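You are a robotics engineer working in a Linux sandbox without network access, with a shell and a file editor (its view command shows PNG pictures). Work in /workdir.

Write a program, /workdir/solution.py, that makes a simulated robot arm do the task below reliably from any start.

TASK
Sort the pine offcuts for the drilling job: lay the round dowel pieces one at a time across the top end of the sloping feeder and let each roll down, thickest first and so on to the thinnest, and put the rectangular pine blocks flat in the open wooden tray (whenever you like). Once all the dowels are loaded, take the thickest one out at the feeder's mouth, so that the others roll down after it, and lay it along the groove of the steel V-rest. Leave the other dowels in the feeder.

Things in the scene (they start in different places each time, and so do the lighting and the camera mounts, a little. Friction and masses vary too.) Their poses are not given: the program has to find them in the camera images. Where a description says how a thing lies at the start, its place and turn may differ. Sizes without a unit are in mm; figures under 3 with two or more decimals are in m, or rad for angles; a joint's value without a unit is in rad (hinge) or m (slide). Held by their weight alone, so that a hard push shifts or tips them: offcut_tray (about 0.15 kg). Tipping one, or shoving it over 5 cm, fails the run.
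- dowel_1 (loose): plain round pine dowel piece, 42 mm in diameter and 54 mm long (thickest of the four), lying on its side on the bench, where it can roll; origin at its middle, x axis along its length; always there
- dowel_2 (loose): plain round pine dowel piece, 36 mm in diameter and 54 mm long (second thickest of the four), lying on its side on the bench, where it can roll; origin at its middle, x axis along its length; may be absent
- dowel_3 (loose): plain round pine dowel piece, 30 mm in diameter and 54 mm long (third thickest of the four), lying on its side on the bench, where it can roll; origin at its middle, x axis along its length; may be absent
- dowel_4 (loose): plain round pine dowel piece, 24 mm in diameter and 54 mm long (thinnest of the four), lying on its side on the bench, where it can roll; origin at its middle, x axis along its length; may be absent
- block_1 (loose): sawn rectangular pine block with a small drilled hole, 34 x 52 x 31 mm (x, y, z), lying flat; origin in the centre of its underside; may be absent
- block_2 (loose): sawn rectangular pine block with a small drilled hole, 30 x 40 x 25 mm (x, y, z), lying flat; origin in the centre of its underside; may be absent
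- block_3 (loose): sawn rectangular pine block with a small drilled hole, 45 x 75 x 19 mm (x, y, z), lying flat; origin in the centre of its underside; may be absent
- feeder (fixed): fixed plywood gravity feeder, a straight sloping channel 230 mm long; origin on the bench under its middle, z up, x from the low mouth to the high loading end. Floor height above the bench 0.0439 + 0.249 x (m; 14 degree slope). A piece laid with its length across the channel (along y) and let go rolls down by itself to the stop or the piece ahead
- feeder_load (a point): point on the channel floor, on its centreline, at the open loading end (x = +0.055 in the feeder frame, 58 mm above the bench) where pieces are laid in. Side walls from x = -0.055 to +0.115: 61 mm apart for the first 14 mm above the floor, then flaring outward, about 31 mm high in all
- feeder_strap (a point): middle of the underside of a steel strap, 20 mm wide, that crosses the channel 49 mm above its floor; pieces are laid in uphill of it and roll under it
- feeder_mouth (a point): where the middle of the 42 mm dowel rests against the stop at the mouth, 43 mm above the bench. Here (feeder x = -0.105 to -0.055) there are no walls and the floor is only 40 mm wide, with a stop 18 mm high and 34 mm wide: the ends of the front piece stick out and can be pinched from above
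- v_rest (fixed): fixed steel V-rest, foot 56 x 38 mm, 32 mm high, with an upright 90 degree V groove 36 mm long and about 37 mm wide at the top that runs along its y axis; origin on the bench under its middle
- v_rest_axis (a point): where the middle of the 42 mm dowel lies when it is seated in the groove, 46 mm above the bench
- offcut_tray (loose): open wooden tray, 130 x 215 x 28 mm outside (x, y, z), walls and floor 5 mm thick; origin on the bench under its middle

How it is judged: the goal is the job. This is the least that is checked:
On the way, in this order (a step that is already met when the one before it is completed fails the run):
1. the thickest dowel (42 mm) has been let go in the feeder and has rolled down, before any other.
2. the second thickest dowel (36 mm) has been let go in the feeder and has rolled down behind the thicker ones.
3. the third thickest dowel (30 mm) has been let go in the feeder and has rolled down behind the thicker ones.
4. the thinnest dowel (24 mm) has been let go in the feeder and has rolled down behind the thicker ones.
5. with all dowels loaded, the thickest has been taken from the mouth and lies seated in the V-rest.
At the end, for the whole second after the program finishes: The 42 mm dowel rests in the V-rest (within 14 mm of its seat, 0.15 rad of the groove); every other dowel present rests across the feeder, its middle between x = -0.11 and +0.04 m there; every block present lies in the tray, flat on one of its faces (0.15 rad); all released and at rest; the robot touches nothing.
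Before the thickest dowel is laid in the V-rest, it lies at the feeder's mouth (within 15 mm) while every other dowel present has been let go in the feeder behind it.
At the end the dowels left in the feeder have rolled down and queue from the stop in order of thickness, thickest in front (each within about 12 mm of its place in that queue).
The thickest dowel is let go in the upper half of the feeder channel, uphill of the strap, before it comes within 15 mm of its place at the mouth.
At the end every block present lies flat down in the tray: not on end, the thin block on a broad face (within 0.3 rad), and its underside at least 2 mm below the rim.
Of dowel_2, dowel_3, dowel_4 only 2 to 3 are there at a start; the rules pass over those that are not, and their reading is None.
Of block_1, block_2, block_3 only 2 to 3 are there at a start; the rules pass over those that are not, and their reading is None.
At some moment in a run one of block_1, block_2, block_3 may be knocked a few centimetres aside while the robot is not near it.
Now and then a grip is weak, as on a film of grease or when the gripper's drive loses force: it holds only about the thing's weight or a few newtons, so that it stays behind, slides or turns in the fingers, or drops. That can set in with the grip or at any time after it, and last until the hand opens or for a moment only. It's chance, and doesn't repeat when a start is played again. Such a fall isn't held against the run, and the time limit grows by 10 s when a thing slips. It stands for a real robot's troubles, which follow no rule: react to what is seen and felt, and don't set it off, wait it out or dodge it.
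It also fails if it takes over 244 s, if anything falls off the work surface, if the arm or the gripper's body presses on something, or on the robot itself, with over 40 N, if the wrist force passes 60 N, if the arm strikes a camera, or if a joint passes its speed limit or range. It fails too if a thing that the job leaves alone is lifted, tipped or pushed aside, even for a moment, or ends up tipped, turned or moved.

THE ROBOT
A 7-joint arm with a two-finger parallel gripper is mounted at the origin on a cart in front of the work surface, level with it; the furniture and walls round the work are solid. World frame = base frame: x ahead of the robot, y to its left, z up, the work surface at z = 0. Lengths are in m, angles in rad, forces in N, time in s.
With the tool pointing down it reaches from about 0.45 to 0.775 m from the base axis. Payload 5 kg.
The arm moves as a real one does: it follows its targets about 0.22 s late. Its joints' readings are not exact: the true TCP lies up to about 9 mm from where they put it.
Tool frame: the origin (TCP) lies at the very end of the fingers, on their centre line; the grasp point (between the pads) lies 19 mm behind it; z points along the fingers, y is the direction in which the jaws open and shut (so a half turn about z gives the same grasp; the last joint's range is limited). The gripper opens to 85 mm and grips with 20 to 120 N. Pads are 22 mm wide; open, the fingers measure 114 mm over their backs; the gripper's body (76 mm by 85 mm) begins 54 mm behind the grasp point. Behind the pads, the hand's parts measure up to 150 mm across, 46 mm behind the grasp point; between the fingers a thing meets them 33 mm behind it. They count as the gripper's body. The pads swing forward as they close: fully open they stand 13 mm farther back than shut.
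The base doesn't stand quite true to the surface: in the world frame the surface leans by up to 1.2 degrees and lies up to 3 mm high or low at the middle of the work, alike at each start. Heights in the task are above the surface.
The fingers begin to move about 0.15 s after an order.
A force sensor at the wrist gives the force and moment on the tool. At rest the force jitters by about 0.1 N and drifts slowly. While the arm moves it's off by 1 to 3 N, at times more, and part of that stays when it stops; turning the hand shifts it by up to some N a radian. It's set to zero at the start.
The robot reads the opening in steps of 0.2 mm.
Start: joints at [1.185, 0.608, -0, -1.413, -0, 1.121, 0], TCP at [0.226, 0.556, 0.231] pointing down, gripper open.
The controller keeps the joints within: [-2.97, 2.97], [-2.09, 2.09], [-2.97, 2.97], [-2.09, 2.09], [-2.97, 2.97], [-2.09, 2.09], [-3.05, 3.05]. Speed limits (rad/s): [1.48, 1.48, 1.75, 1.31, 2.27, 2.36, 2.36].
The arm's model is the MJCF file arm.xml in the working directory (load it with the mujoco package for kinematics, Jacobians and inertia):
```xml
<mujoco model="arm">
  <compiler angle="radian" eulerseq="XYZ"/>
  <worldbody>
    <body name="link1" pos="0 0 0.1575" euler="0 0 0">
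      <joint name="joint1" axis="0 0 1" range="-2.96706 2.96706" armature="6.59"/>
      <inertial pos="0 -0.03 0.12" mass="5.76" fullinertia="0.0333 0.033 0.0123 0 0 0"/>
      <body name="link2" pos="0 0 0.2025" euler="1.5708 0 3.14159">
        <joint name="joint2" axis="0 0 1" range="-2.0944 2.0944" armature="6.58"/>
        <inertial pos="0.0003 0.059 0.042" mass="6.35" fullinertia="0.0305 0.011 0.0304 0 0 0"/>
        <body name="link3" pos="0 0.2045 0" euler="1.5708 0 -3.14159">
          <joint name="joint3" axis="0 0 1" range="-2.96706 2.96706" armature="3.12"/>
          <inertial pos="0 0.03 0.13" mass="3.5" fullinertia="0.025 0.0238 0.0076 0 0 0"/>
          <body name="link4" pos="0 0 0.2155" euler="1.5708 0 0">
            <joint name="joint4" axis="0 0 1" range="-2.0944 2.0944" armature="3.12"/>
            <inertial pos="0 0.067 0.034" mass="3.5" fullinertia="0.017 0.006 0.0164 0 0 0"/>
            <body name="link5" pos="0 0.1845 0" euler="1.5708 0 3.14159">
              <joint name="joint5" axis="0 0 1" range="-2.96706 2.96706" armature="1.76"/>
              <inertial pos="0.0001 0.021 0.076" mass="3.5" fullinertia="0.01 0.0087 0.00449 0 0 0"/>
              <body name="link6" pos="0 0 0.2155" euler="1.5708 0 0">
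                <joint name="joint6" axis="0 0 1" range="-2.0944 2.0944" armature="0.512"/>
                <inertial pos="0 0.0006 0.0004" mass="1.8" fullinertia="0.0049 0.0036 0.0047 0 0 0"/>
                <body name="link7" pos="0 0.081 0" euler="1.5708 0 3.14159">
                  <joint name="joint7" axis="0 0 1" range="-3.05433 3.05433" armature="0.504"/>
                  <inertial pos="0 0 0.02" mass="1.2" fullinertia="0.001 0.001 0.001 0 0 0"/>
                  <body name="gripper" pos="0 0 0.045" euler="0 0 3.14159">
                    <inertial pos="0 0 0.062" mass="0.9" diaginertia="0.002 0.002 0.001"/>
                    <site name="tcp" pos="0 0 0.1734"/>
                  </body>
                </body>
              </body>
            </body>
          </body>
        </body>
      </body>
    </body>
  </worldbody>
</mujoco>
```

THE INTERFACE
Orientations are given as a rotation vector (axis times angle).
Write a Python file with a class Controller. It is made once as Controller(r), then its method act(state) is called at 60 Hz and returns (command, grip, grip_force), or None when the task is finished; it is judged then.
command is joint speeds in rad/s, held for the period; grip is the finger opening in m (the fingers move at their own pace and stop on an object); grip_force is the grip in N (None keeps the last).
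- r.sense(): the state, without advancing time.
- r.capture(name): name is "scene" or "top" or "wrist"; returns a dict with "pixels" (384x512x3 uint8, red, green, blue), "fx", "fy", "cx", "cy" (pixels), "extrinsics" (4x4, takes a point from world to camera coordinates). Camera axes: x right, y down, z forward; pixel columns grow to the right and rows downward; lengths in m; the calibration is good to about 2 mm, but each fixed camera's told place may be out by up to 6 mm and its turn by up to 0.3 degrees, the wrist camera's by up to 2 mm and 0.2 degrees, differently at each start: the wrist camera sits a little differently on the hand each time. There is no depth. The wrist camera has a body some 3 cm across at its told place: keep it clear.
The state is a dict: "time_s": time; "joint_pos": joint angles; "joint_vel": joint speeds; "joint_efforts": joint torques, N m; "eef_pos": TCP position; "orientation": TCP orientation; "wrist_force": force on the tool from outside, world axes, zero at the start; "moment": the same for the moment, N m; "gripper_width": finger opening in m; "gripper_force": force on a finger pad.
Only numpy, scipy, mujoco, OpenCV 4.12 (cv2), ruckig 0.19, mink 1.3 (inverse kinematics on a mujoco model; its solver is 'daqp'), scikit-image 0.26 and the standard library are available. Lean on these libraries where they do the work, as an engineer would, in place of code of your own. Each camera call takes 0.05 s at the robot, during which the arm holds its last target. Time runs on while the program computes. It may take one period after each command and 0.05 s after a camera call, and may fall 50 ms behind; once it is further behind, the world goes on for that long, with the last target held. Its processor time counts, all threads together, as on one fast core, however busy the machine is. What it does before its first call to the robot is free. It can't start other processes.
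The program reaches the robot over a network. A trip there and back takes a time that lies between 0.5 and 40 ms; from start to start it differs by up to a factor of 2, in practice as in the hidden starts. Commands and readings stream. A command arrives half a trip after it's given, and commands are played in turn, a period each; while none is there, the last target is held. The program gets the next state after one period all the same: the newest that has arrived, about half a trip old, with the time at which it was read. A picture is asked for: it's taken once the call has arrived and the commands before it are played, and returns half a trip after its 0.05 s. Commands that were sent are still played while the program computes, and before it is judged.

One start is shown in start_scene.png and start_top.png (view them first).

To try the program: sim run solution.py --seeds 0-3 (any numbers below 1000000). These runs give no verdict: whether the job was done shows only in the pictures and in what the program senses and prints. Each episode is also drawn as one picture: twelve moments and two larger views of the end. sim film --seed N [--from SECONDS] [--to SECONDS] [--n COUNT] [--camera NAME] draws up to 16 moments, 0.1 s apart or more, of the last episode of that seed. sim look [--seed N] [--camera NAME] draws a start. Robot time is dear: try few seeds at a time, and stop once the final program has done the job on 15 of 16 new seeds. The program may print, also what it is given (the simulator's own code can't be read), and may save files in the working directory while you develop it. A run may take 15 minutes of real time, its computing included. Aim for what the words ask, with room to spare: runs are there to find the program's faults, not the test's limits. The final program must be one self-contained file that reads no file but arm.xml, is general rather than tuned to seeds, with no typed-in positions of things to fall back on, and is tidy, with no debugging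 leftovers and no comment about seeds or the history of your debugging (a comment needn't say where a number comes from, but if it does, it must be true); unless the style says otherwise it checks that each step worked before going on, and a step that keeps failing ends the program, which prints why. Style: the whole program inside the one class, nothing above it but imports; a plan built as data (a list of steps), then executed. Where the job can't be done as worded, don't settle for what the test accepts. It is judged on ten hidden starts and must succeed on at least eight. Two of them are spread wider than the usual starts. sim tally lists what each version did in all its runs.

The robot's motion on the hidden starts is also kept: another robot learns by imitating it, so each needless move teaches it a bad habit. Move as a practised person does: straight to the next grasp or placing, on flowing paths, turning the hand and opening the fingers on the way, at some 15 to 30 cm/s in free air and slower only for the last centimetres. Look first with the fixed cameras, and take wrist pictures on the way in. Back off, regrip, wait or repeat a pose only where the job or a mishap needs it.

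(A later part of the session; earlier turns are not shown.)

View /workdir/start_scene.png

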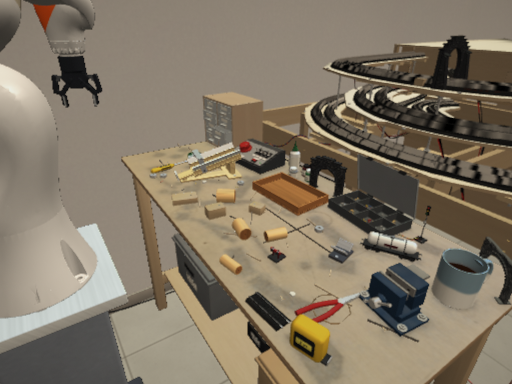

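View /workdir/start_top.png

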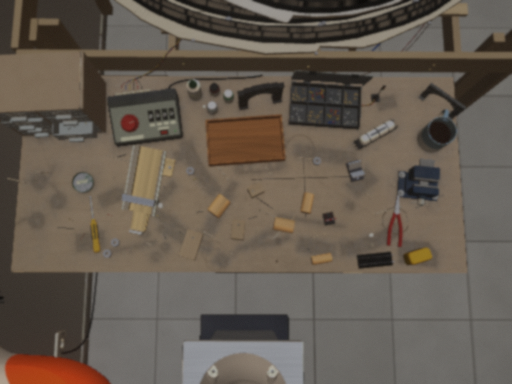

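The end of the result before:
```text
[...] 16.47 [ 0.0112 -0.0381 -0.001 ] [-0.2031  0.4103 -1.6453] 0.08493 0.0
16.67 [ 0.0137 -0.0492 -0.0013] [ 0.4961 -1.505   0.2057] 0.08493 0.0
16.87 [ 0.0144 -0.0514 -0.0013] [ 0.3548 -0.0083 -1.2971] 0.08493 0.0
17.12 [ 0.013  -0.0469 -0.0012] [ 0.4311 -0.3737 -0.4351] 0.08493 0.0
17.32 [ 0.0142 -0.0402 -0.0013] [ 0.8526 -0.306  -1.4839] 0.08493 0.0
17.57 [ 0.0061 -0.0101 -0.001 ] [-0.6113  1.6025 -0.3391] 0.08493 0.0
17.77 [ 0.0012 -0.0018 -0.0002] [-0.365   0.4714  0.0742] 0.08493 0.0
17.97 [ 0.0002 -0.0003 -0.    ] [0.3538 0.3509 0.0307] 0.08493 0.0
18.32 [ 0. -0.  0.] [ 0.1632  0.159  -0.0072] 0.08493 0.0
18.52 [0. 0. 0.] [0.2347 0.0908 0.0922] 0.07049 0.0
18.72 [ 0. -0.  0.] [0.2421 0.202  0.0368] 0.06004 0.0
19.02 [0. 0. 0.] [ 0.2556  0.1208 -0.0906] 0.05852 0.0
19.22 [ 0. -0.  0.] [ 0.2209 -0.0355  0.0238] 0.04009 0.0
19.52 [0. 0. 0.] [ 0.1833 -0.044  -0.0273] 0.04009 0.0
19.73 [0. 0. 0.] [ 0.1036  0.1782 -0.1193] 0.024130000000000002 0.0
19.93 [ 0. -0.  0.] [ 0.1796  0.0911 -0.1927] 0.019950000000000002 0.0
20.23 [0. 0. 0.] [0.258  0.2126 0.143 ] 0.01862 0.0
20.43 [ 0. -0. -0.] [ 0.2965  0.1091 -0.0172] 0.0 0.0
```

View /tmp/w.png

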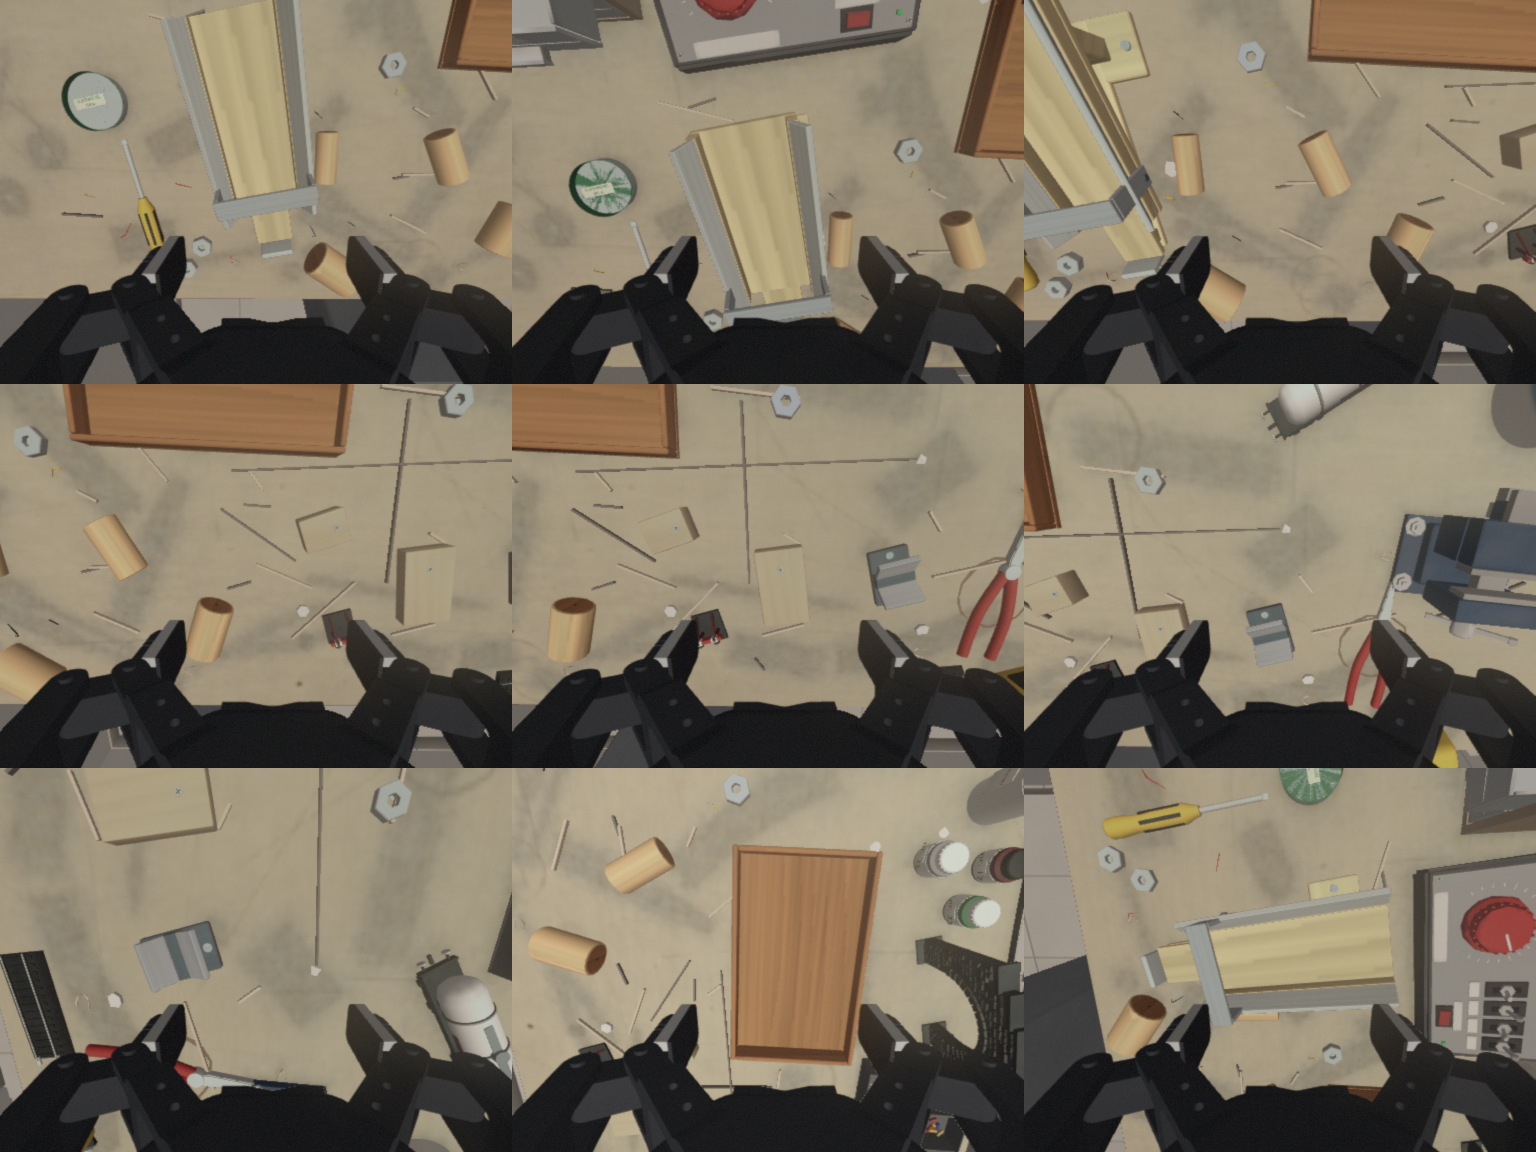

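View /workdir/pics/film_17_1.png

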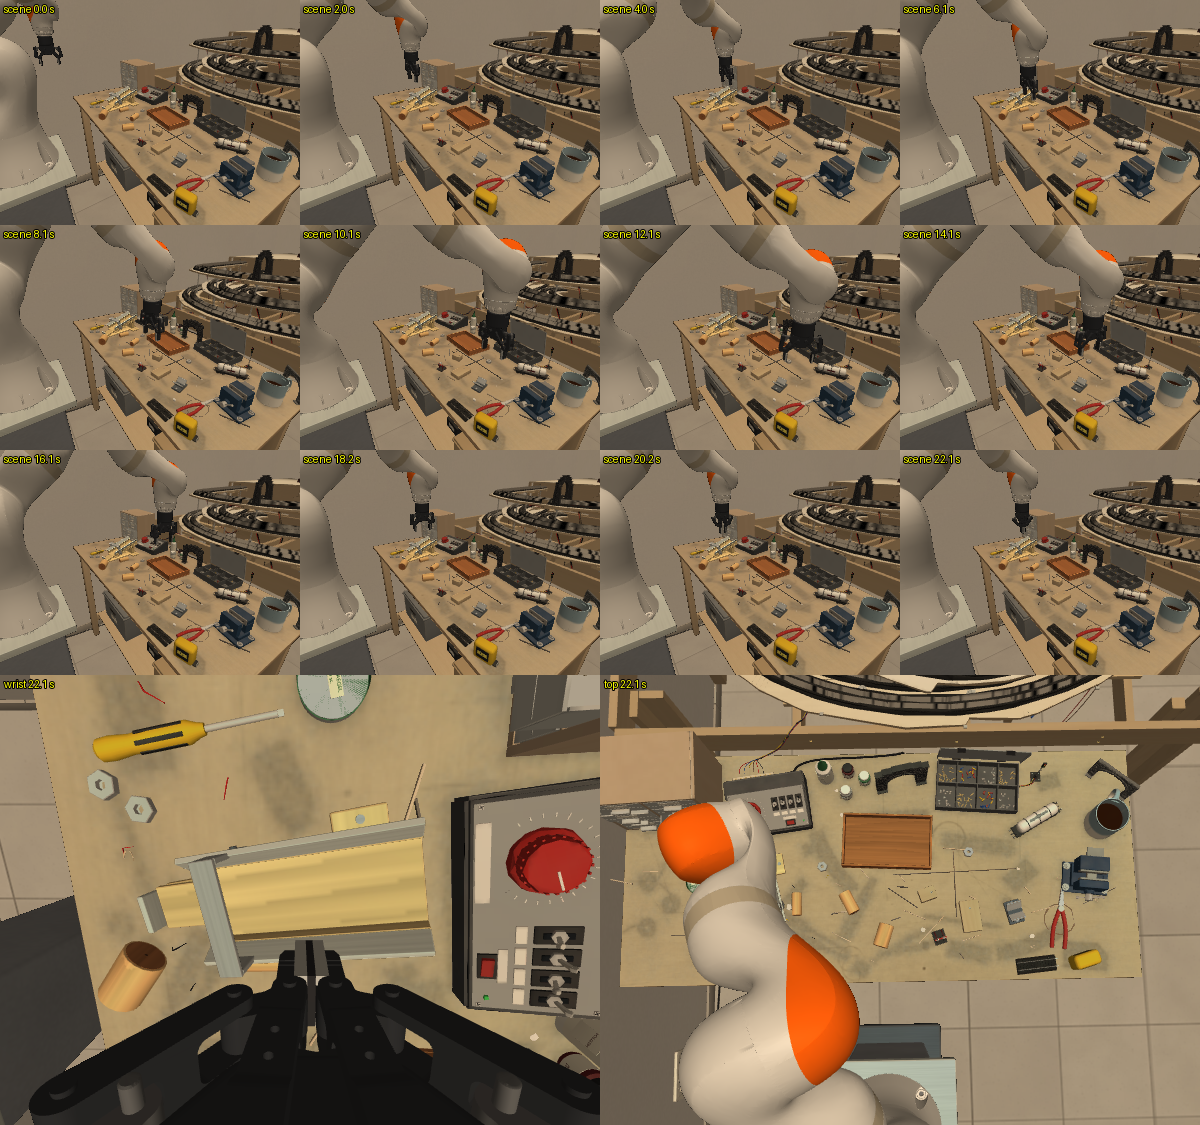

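```bash
cd /workdir; cat > dev/b.py <<'E'
import pickle,cv2,numpy as np
pics,log=pickle.load(open('data/v1.pkl','rb'))
def z(i,x0,y0,x1,y1,f): return cv2.resize(pics[i]['pixels'][y0:y1,x0:x1,::-1],None,fx=f,fy=f,interpolation=cv2.INTER_CUBIC)
cv2.imwrite('/tmp/f1.png',np.hstack([z(5,140,0,360,280,4),z(10,0,0,220,280,4)]))
cv2.imwrite('/tmp/f2.png',z(31,100,80,400,290,5))
cv2.imwrite('/tmp/v.png',np.hstack([z(16,340,145,430,235,6),z(19,205,205,295,295,6),z(23,130,140,220,230,6)]))
def rect(c,z=0.0,res=0.002):
    xs=np.arange(0.75,0.33,-res);ys=np.arange(0.4,-0.42,-res)
    X,Y=np.meshgrid(xs,ys,indexing='ij');P=np.stack([X,Y,X*0+z,X*0+1],-1)@c['extrinsics'].T
    return cv2.remap(c['pixels'],(P[...,0]/P[...,2]*c['fx']+c['cx']).astype('f4'),(P[...,1]/P[...,2]*c['fy']+c['cy']).astype('f4'),cv2.INTER_CUBIC)
a=[cv2.resize(pickle.load(open(f'data/s{i}.pkl','rb'))['scene']['pixels'][130:300,150:380,::-1],None,fx=2.6,fy=2.6,interpolation=cv2.INTER_CUBIC) for i in range(12)]
cv2.imwrite('/tmp/s.png',np.vstack([np.hstack(a[i:i+3]) for i in range(0,12,3)]))
E
python dev/b.py
```

View /tmp/f1.png

View /tmp/f2.png

View /tmp/v.png

View /tmp/s.png

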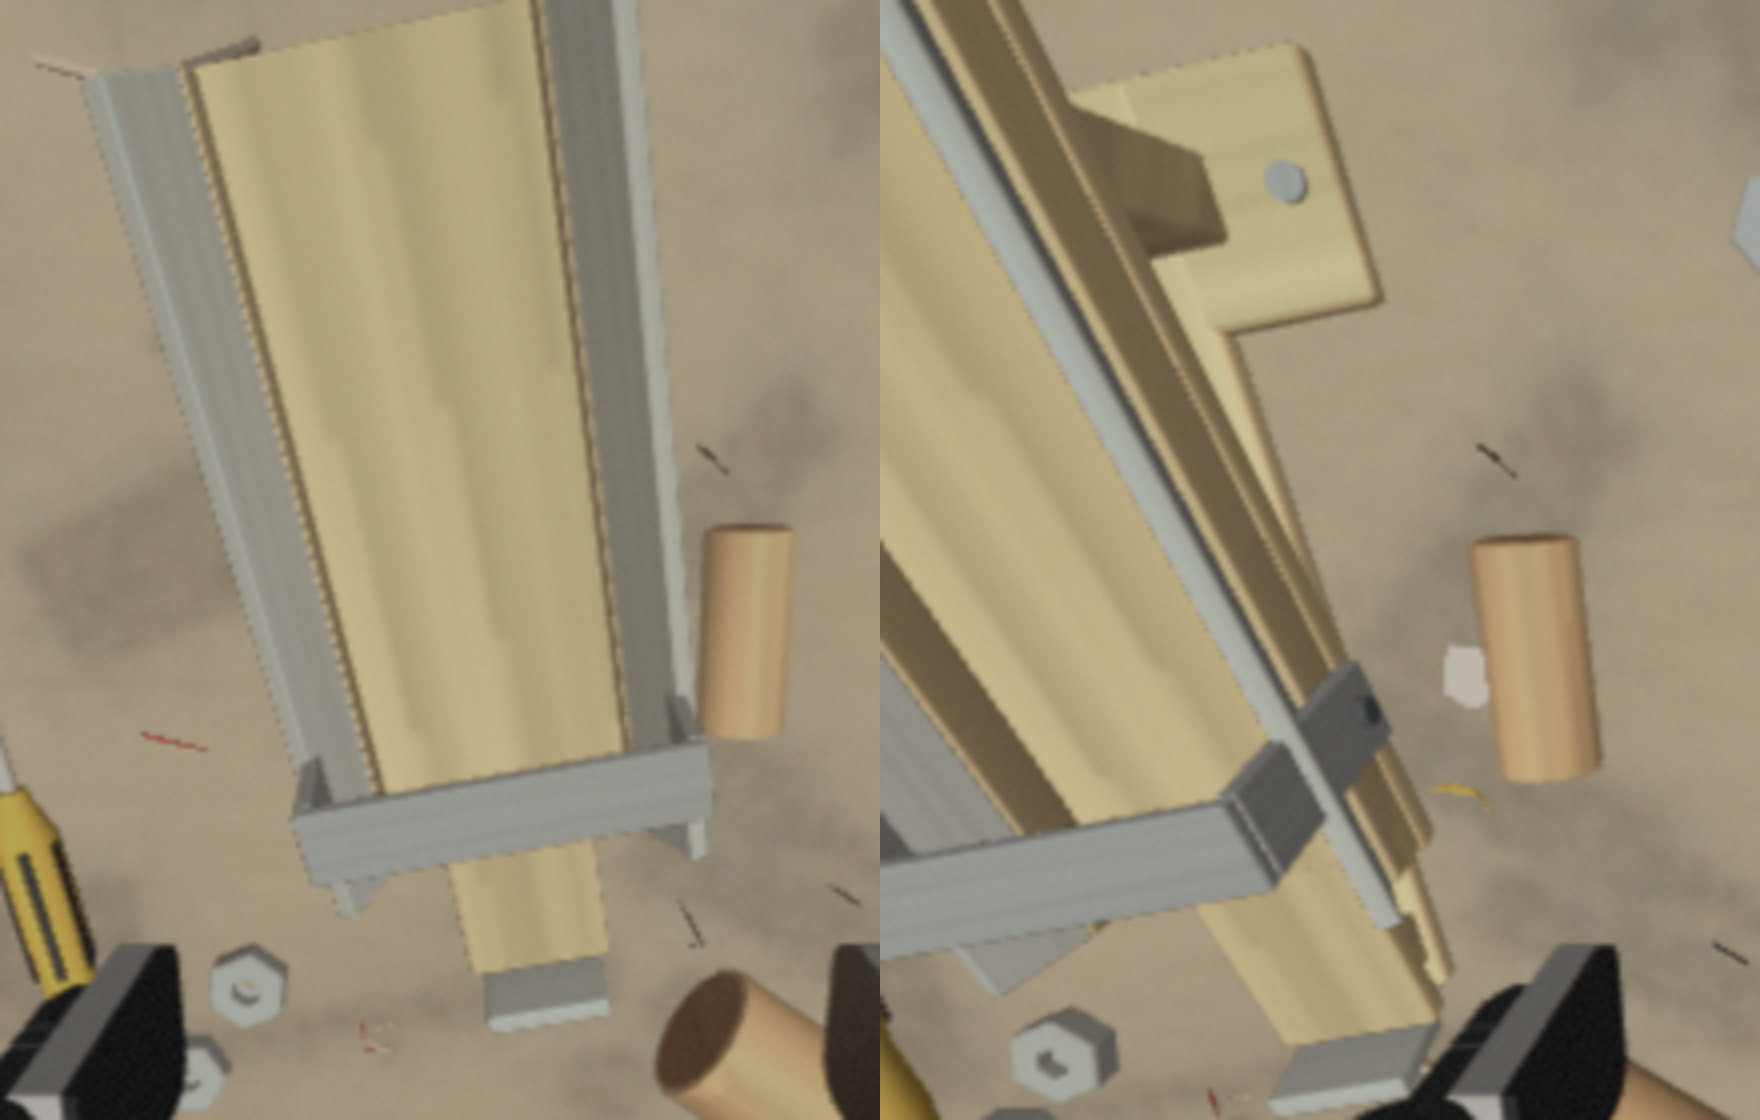

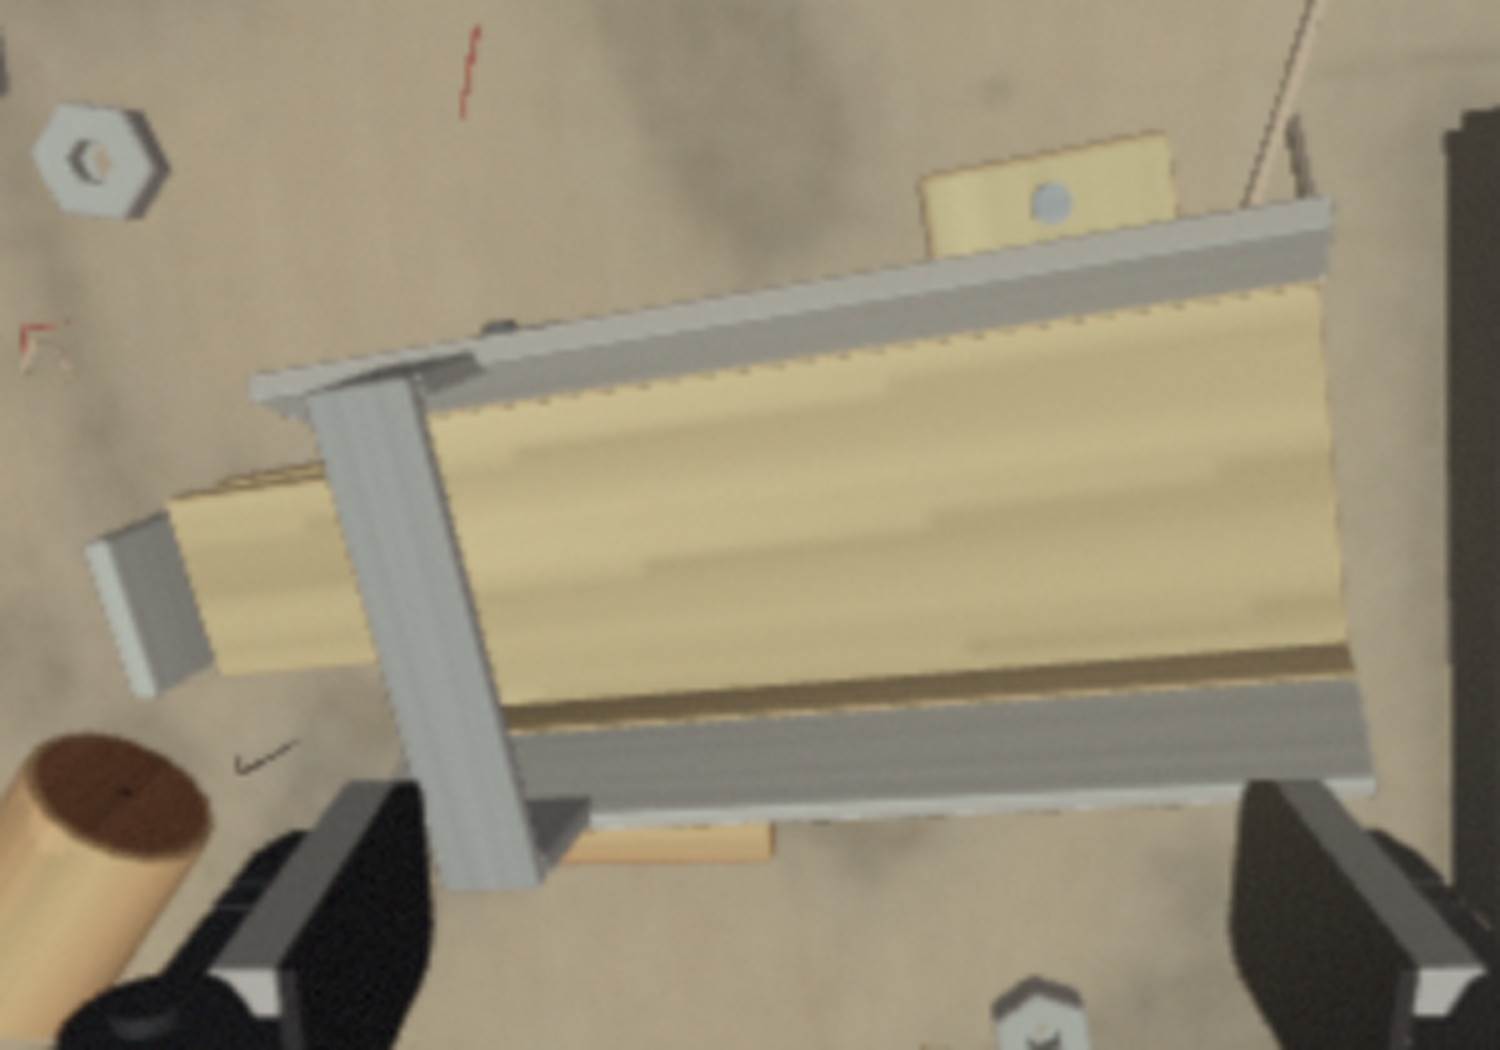

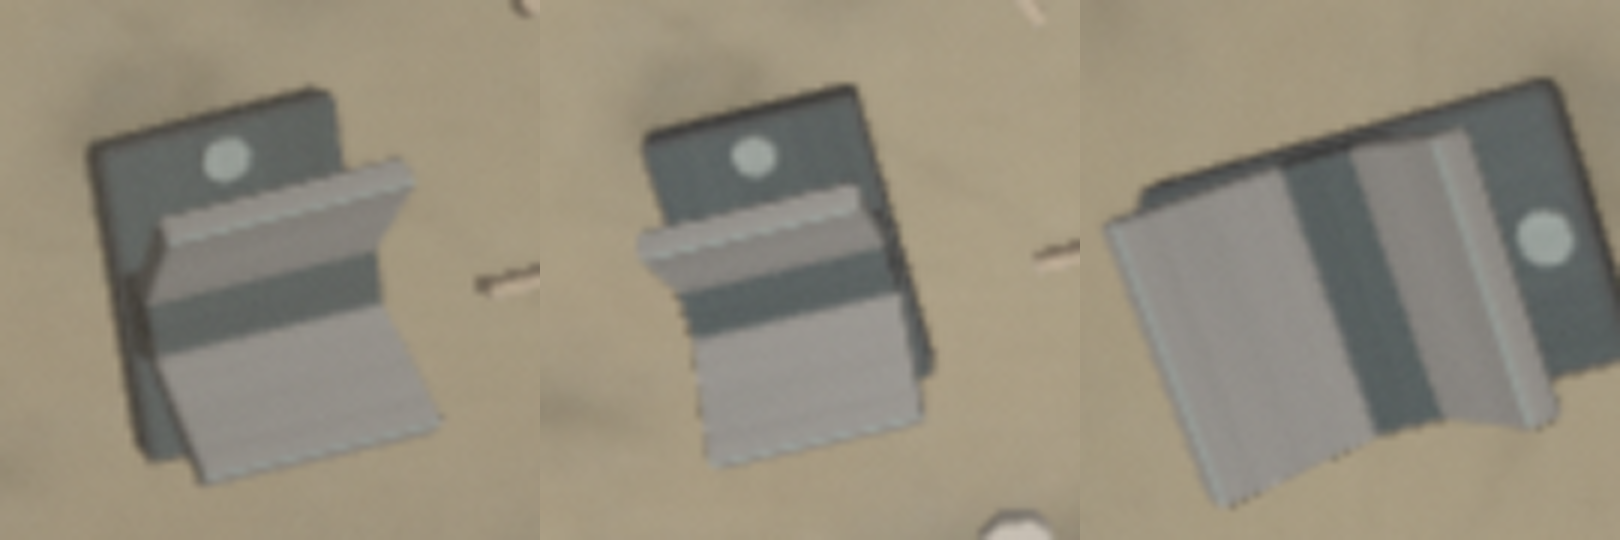

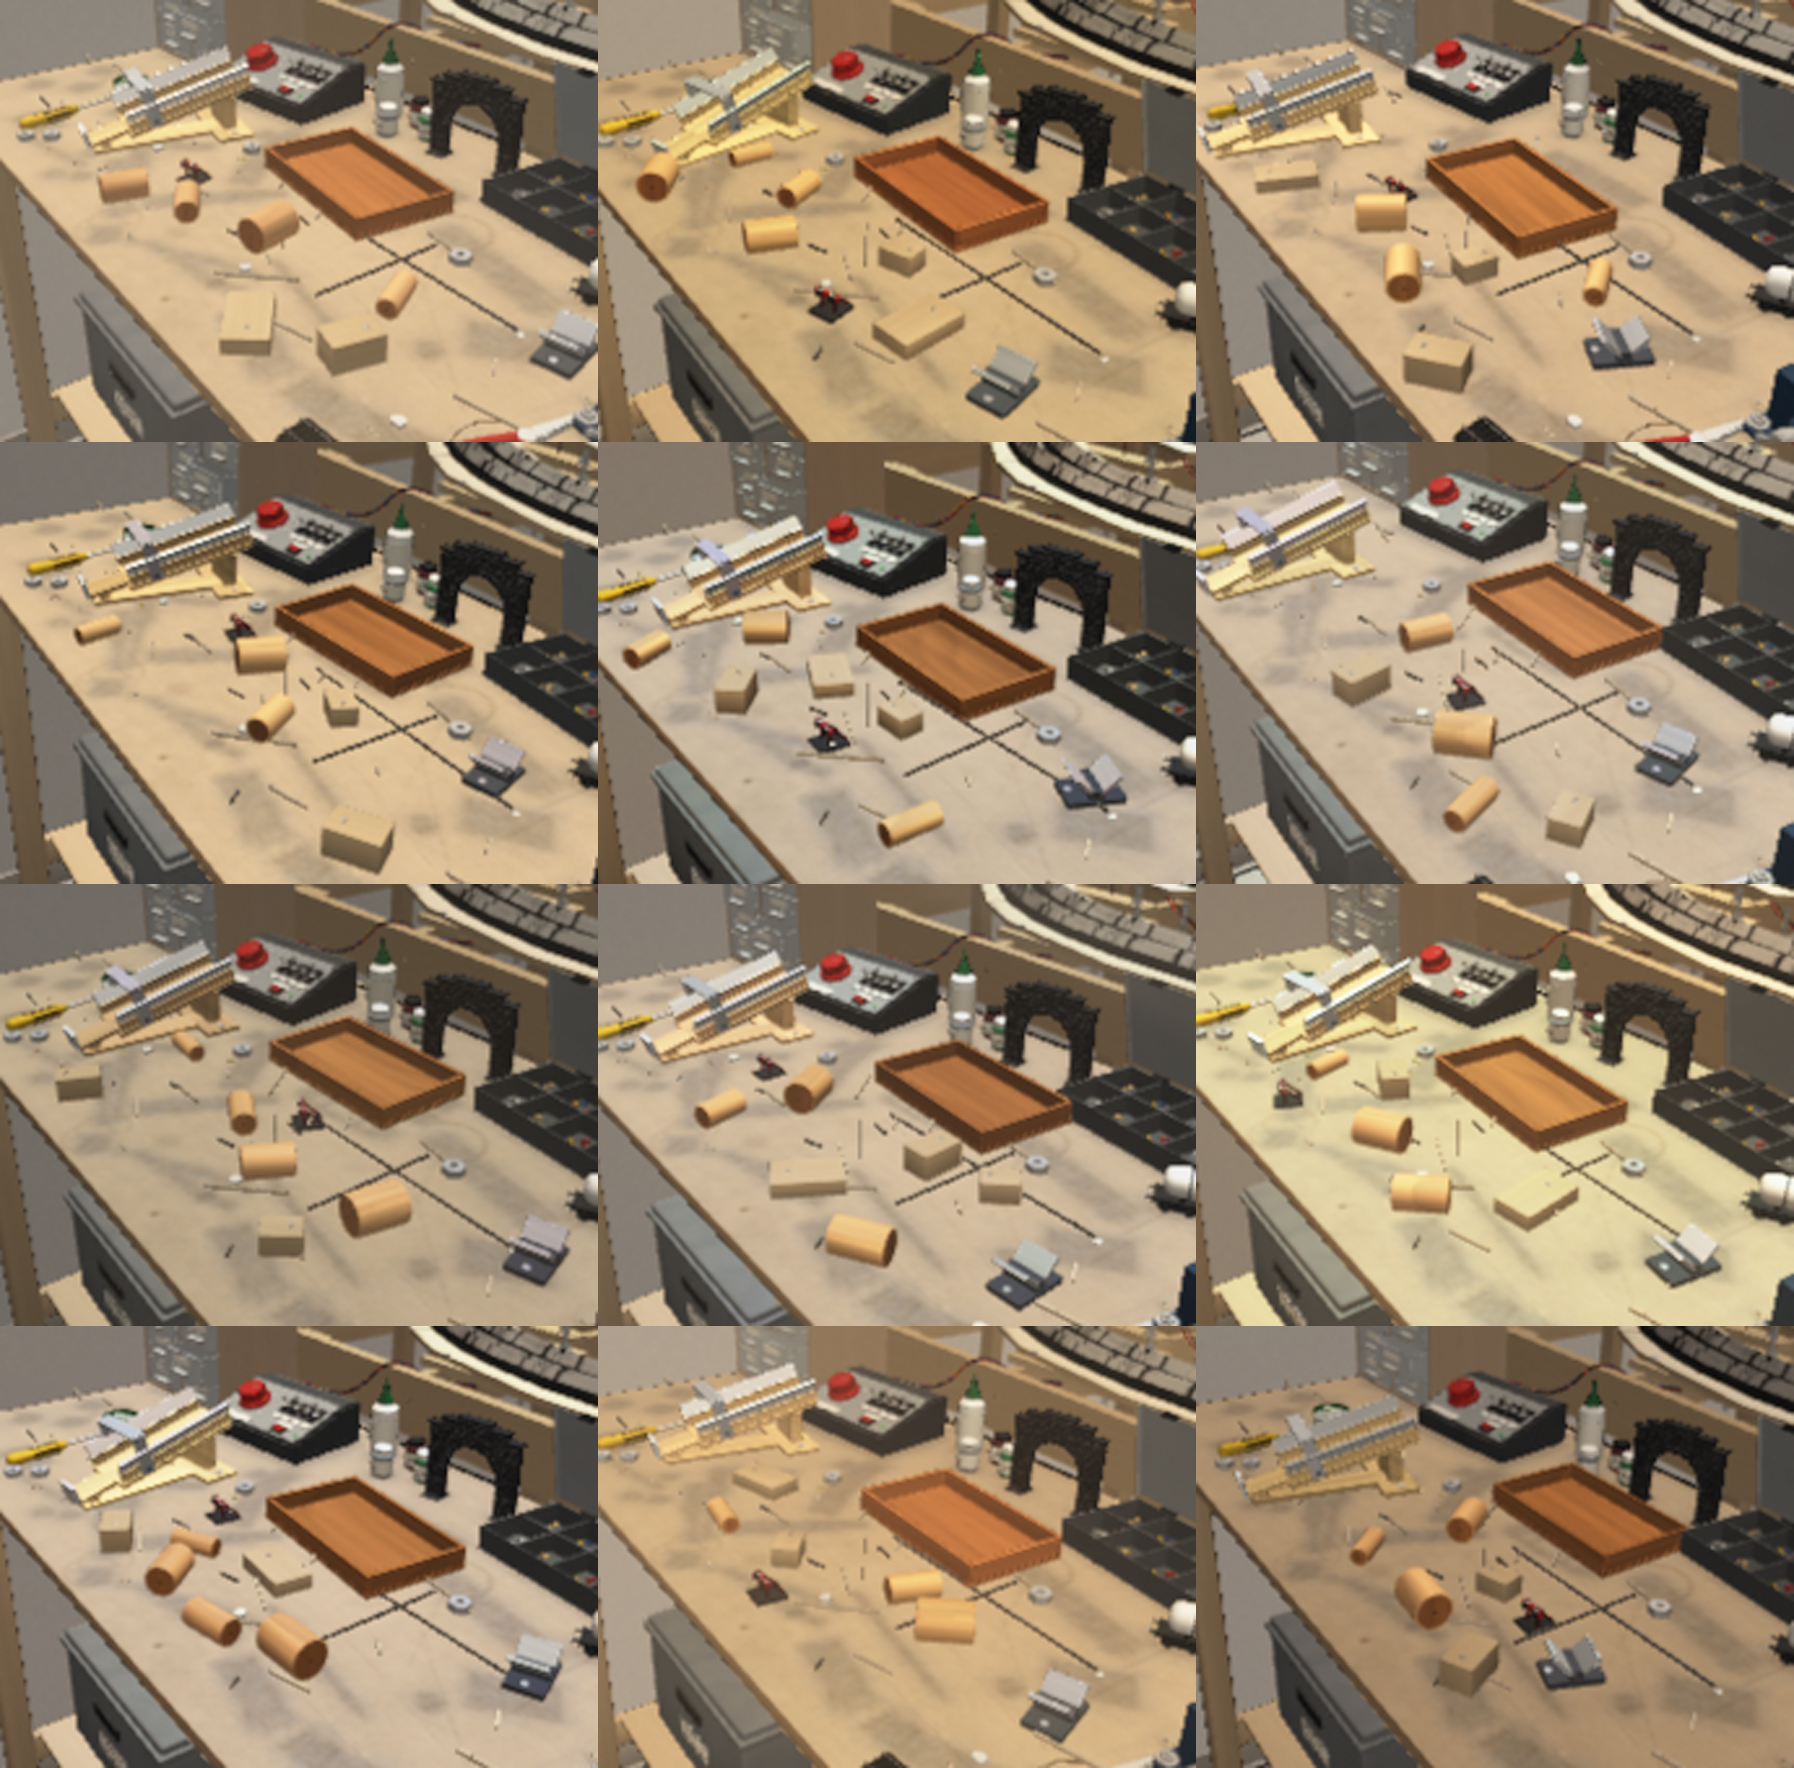

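```bash
cd /workdir; cat > dev/c.py <<'E'
import pickle,cv2,numpy as np
np.set_printoptions(precision=1,suppress=True,linewidth=150)
pics,log=pickle.load(open('data/v1.pkl','rb'))
cr={5:(140,0,4,0),10:(0,0,4,880),31:(100,80,5,0),16:(340,145,6,0),19:(205,205,6,540),23:(130,140,6,1080)}
def tri(obs):
    A=np.zeros((3,3));b=np.zeros(3);rs=[]
    for i,(u,v) in obs.items():
        x0,y0,f,o=cr[i];c=pics[i];u=(u-o+.5)/f-.5+x0;v=(v+.5)/f-.5+y0
        C=np.linalg.inv(c['extrinsics']);d=C[:3,:3]@[(u-c['cx'])/c['fx'],(v-c['cy'])/c['fy'],1];d/=np.linalg.norm(d)
        P=np.eye(3)-np.outer(d,d);A+=P;b+=P@C[:3,3];rs.append((P,C[:3,3]))
    X=np.linalg.solve(A,b);return X*1e3,max(np.linalg.norm(P@(X-c)) for P,c in rs)*1e3
F={'strapU+':{5:(293,818),31:(412,374)},'strapU-':{5:(707,738),31:(540,882),10:(1224,794)},'strapD+':{5:(313,884),31:(308,397)},'strapD-':{5:(712,808),31:(443,888),10:(1275,890)},
'stop+':{5:(490,1032),31:(86,545),10:(1274,1116)},'stop-':{5:(608,1014),31:(137,697),10:(1412,1096)},'fl+':{5:(474,974),31:(170,497),10:(1290,1046)},'fl-':{5:(610,950),31:(222,675),10:(1443,1016)},
'flareTop+':{5:(80,80),31:(1330,197)},'flareTopIn+':{5:(98,74),31:(1332,226)},'flareLow+':{5:(345,918),31:(248,375),10:(997,996)},'flareBot+':{5:(182,64),31:(1325,280)},'floortop+':{5:(196,68),31:(1322,284)}}
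P={k:tri(o) for k,o in F.items()}
a=(P['strapU+'][0]+P['strapD+'][0]-P['strapU-'][0]-P['strapD-'][0]);yaw=np.arctan2(a[1],a[0])-np.pi/2
Rz=lambda y:np.array([[np.cos(y),-np.sin(y),0],[np.sin(y),np.cos(y),0],[0,0,1]])
o=(P['fl+'][0]+P['fl-'][0])/2;o[2]=0;o=o+Rz(yaw)@[105,0,0];print(o,yaw)
for k,(X,e) in P.items():print(k,Rz(yaw).T@(X-o),round(e,2))
V={'footA':{16:(88,148),19:(643,135),23:(1552,76)},'footB':{16:(328,92),19:(856,85)},'topA':{16:(160,220),19:(638,235),23:(1465,128)},'topB':{16:(402,157),19:(857,185),23:(1560,405)},'topAi':{16:(168,250),19:(645,260),23:(1432,140)},
'topC':{16:(200,486),19:(708,468),23:(1104,228)},'topD':{16:(443,425),19:(925,420),23:(1222,510)},'botA':{16:(148,305),19:(680,292),23:(1350,152)},'botC':{16:(158,358),19:(695,340),23:(1282,168)},'botD':{16:(382,303),19:(900,293),23:(1376,435)},'screw':{16:(227,159),19:(754,157),23:(1546,238)}}
P={k:tri(o) for k,o in V.items()}
a=(P['topA'][0]+P['topC'][0]-P['topB'][0]-P['topD'][0]);yaw=np.arctan2(a[1],a[0])-np.pi/2
o=(P['topA'][0]+P['topC'][0]+P['topB'][0]+P['topD'][0])/4;o[2]=0;print(o,yaw)
for k,(X,e) in P.items():print(k,Rz(yaw).T@(X-o),round(e,2))
cv2.imwrite('/tmp/g.png',np.vstack([np.hstack([pics[i]['pixels'] for i in (34,36,38,40)][:2]),np.hstack([pics[i]['pixels'] for i in (38,40)])])[...,::-1])
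E
python dev/c.py
```

View /tmp/g.png

```text
[531.9 280.3   0. ] 0.15913087098751344
strapU+ [-24.7  44.6  98.8] 0.81
strapU- [-23.6 -39.7  93.5] 0.94
strapD+ [-40.   43.7  97.8] 0.26
strapD- [-41.1 -40.1  89.6] 1.38
stop+ [-114.5   16.6   35. ] 1.5
stop- [-115.3  -16.4   33. ] 1.7
fl+ [-105.4   20.    16.6] 1.22
fl- [-104.6  -20.    15.9] 1.35
flareTop+ [101.5  49.4 112.9] 0.06
flareTopIn+ [101.   45.9 114.9] 0.11
flareLow+ [-64.4  45.5  59. ] 0.96
flareBot+ [106.8  36.5  95.6] 0.04
floortop+ [107.9  35.3  90.5] 0.28
[ 495.9 -313.1    0. ] 0.2733880037360721
footA [27.1 17.8  5.8] 1.08
footB [ 26.  -19.3   6.5] 0.1
topA [21.2 17.1 31.6] 1.1
topB [ 20.8 -17.7  31.8] 0.86
topAi [17.2 17.1 32.7] 1.32
topC [-21.2  18.3  33. ] 1.7
topD [-20.8 -17.7  34.3] 1.14
botA [ 3.7 17.  19.1] 1.2
botC [-5.  17.2 19.7] 1.1
botD [ -5.8 -18.   19.7] 0.98
screw [21.5 -0.6 13.4] 1.09
```

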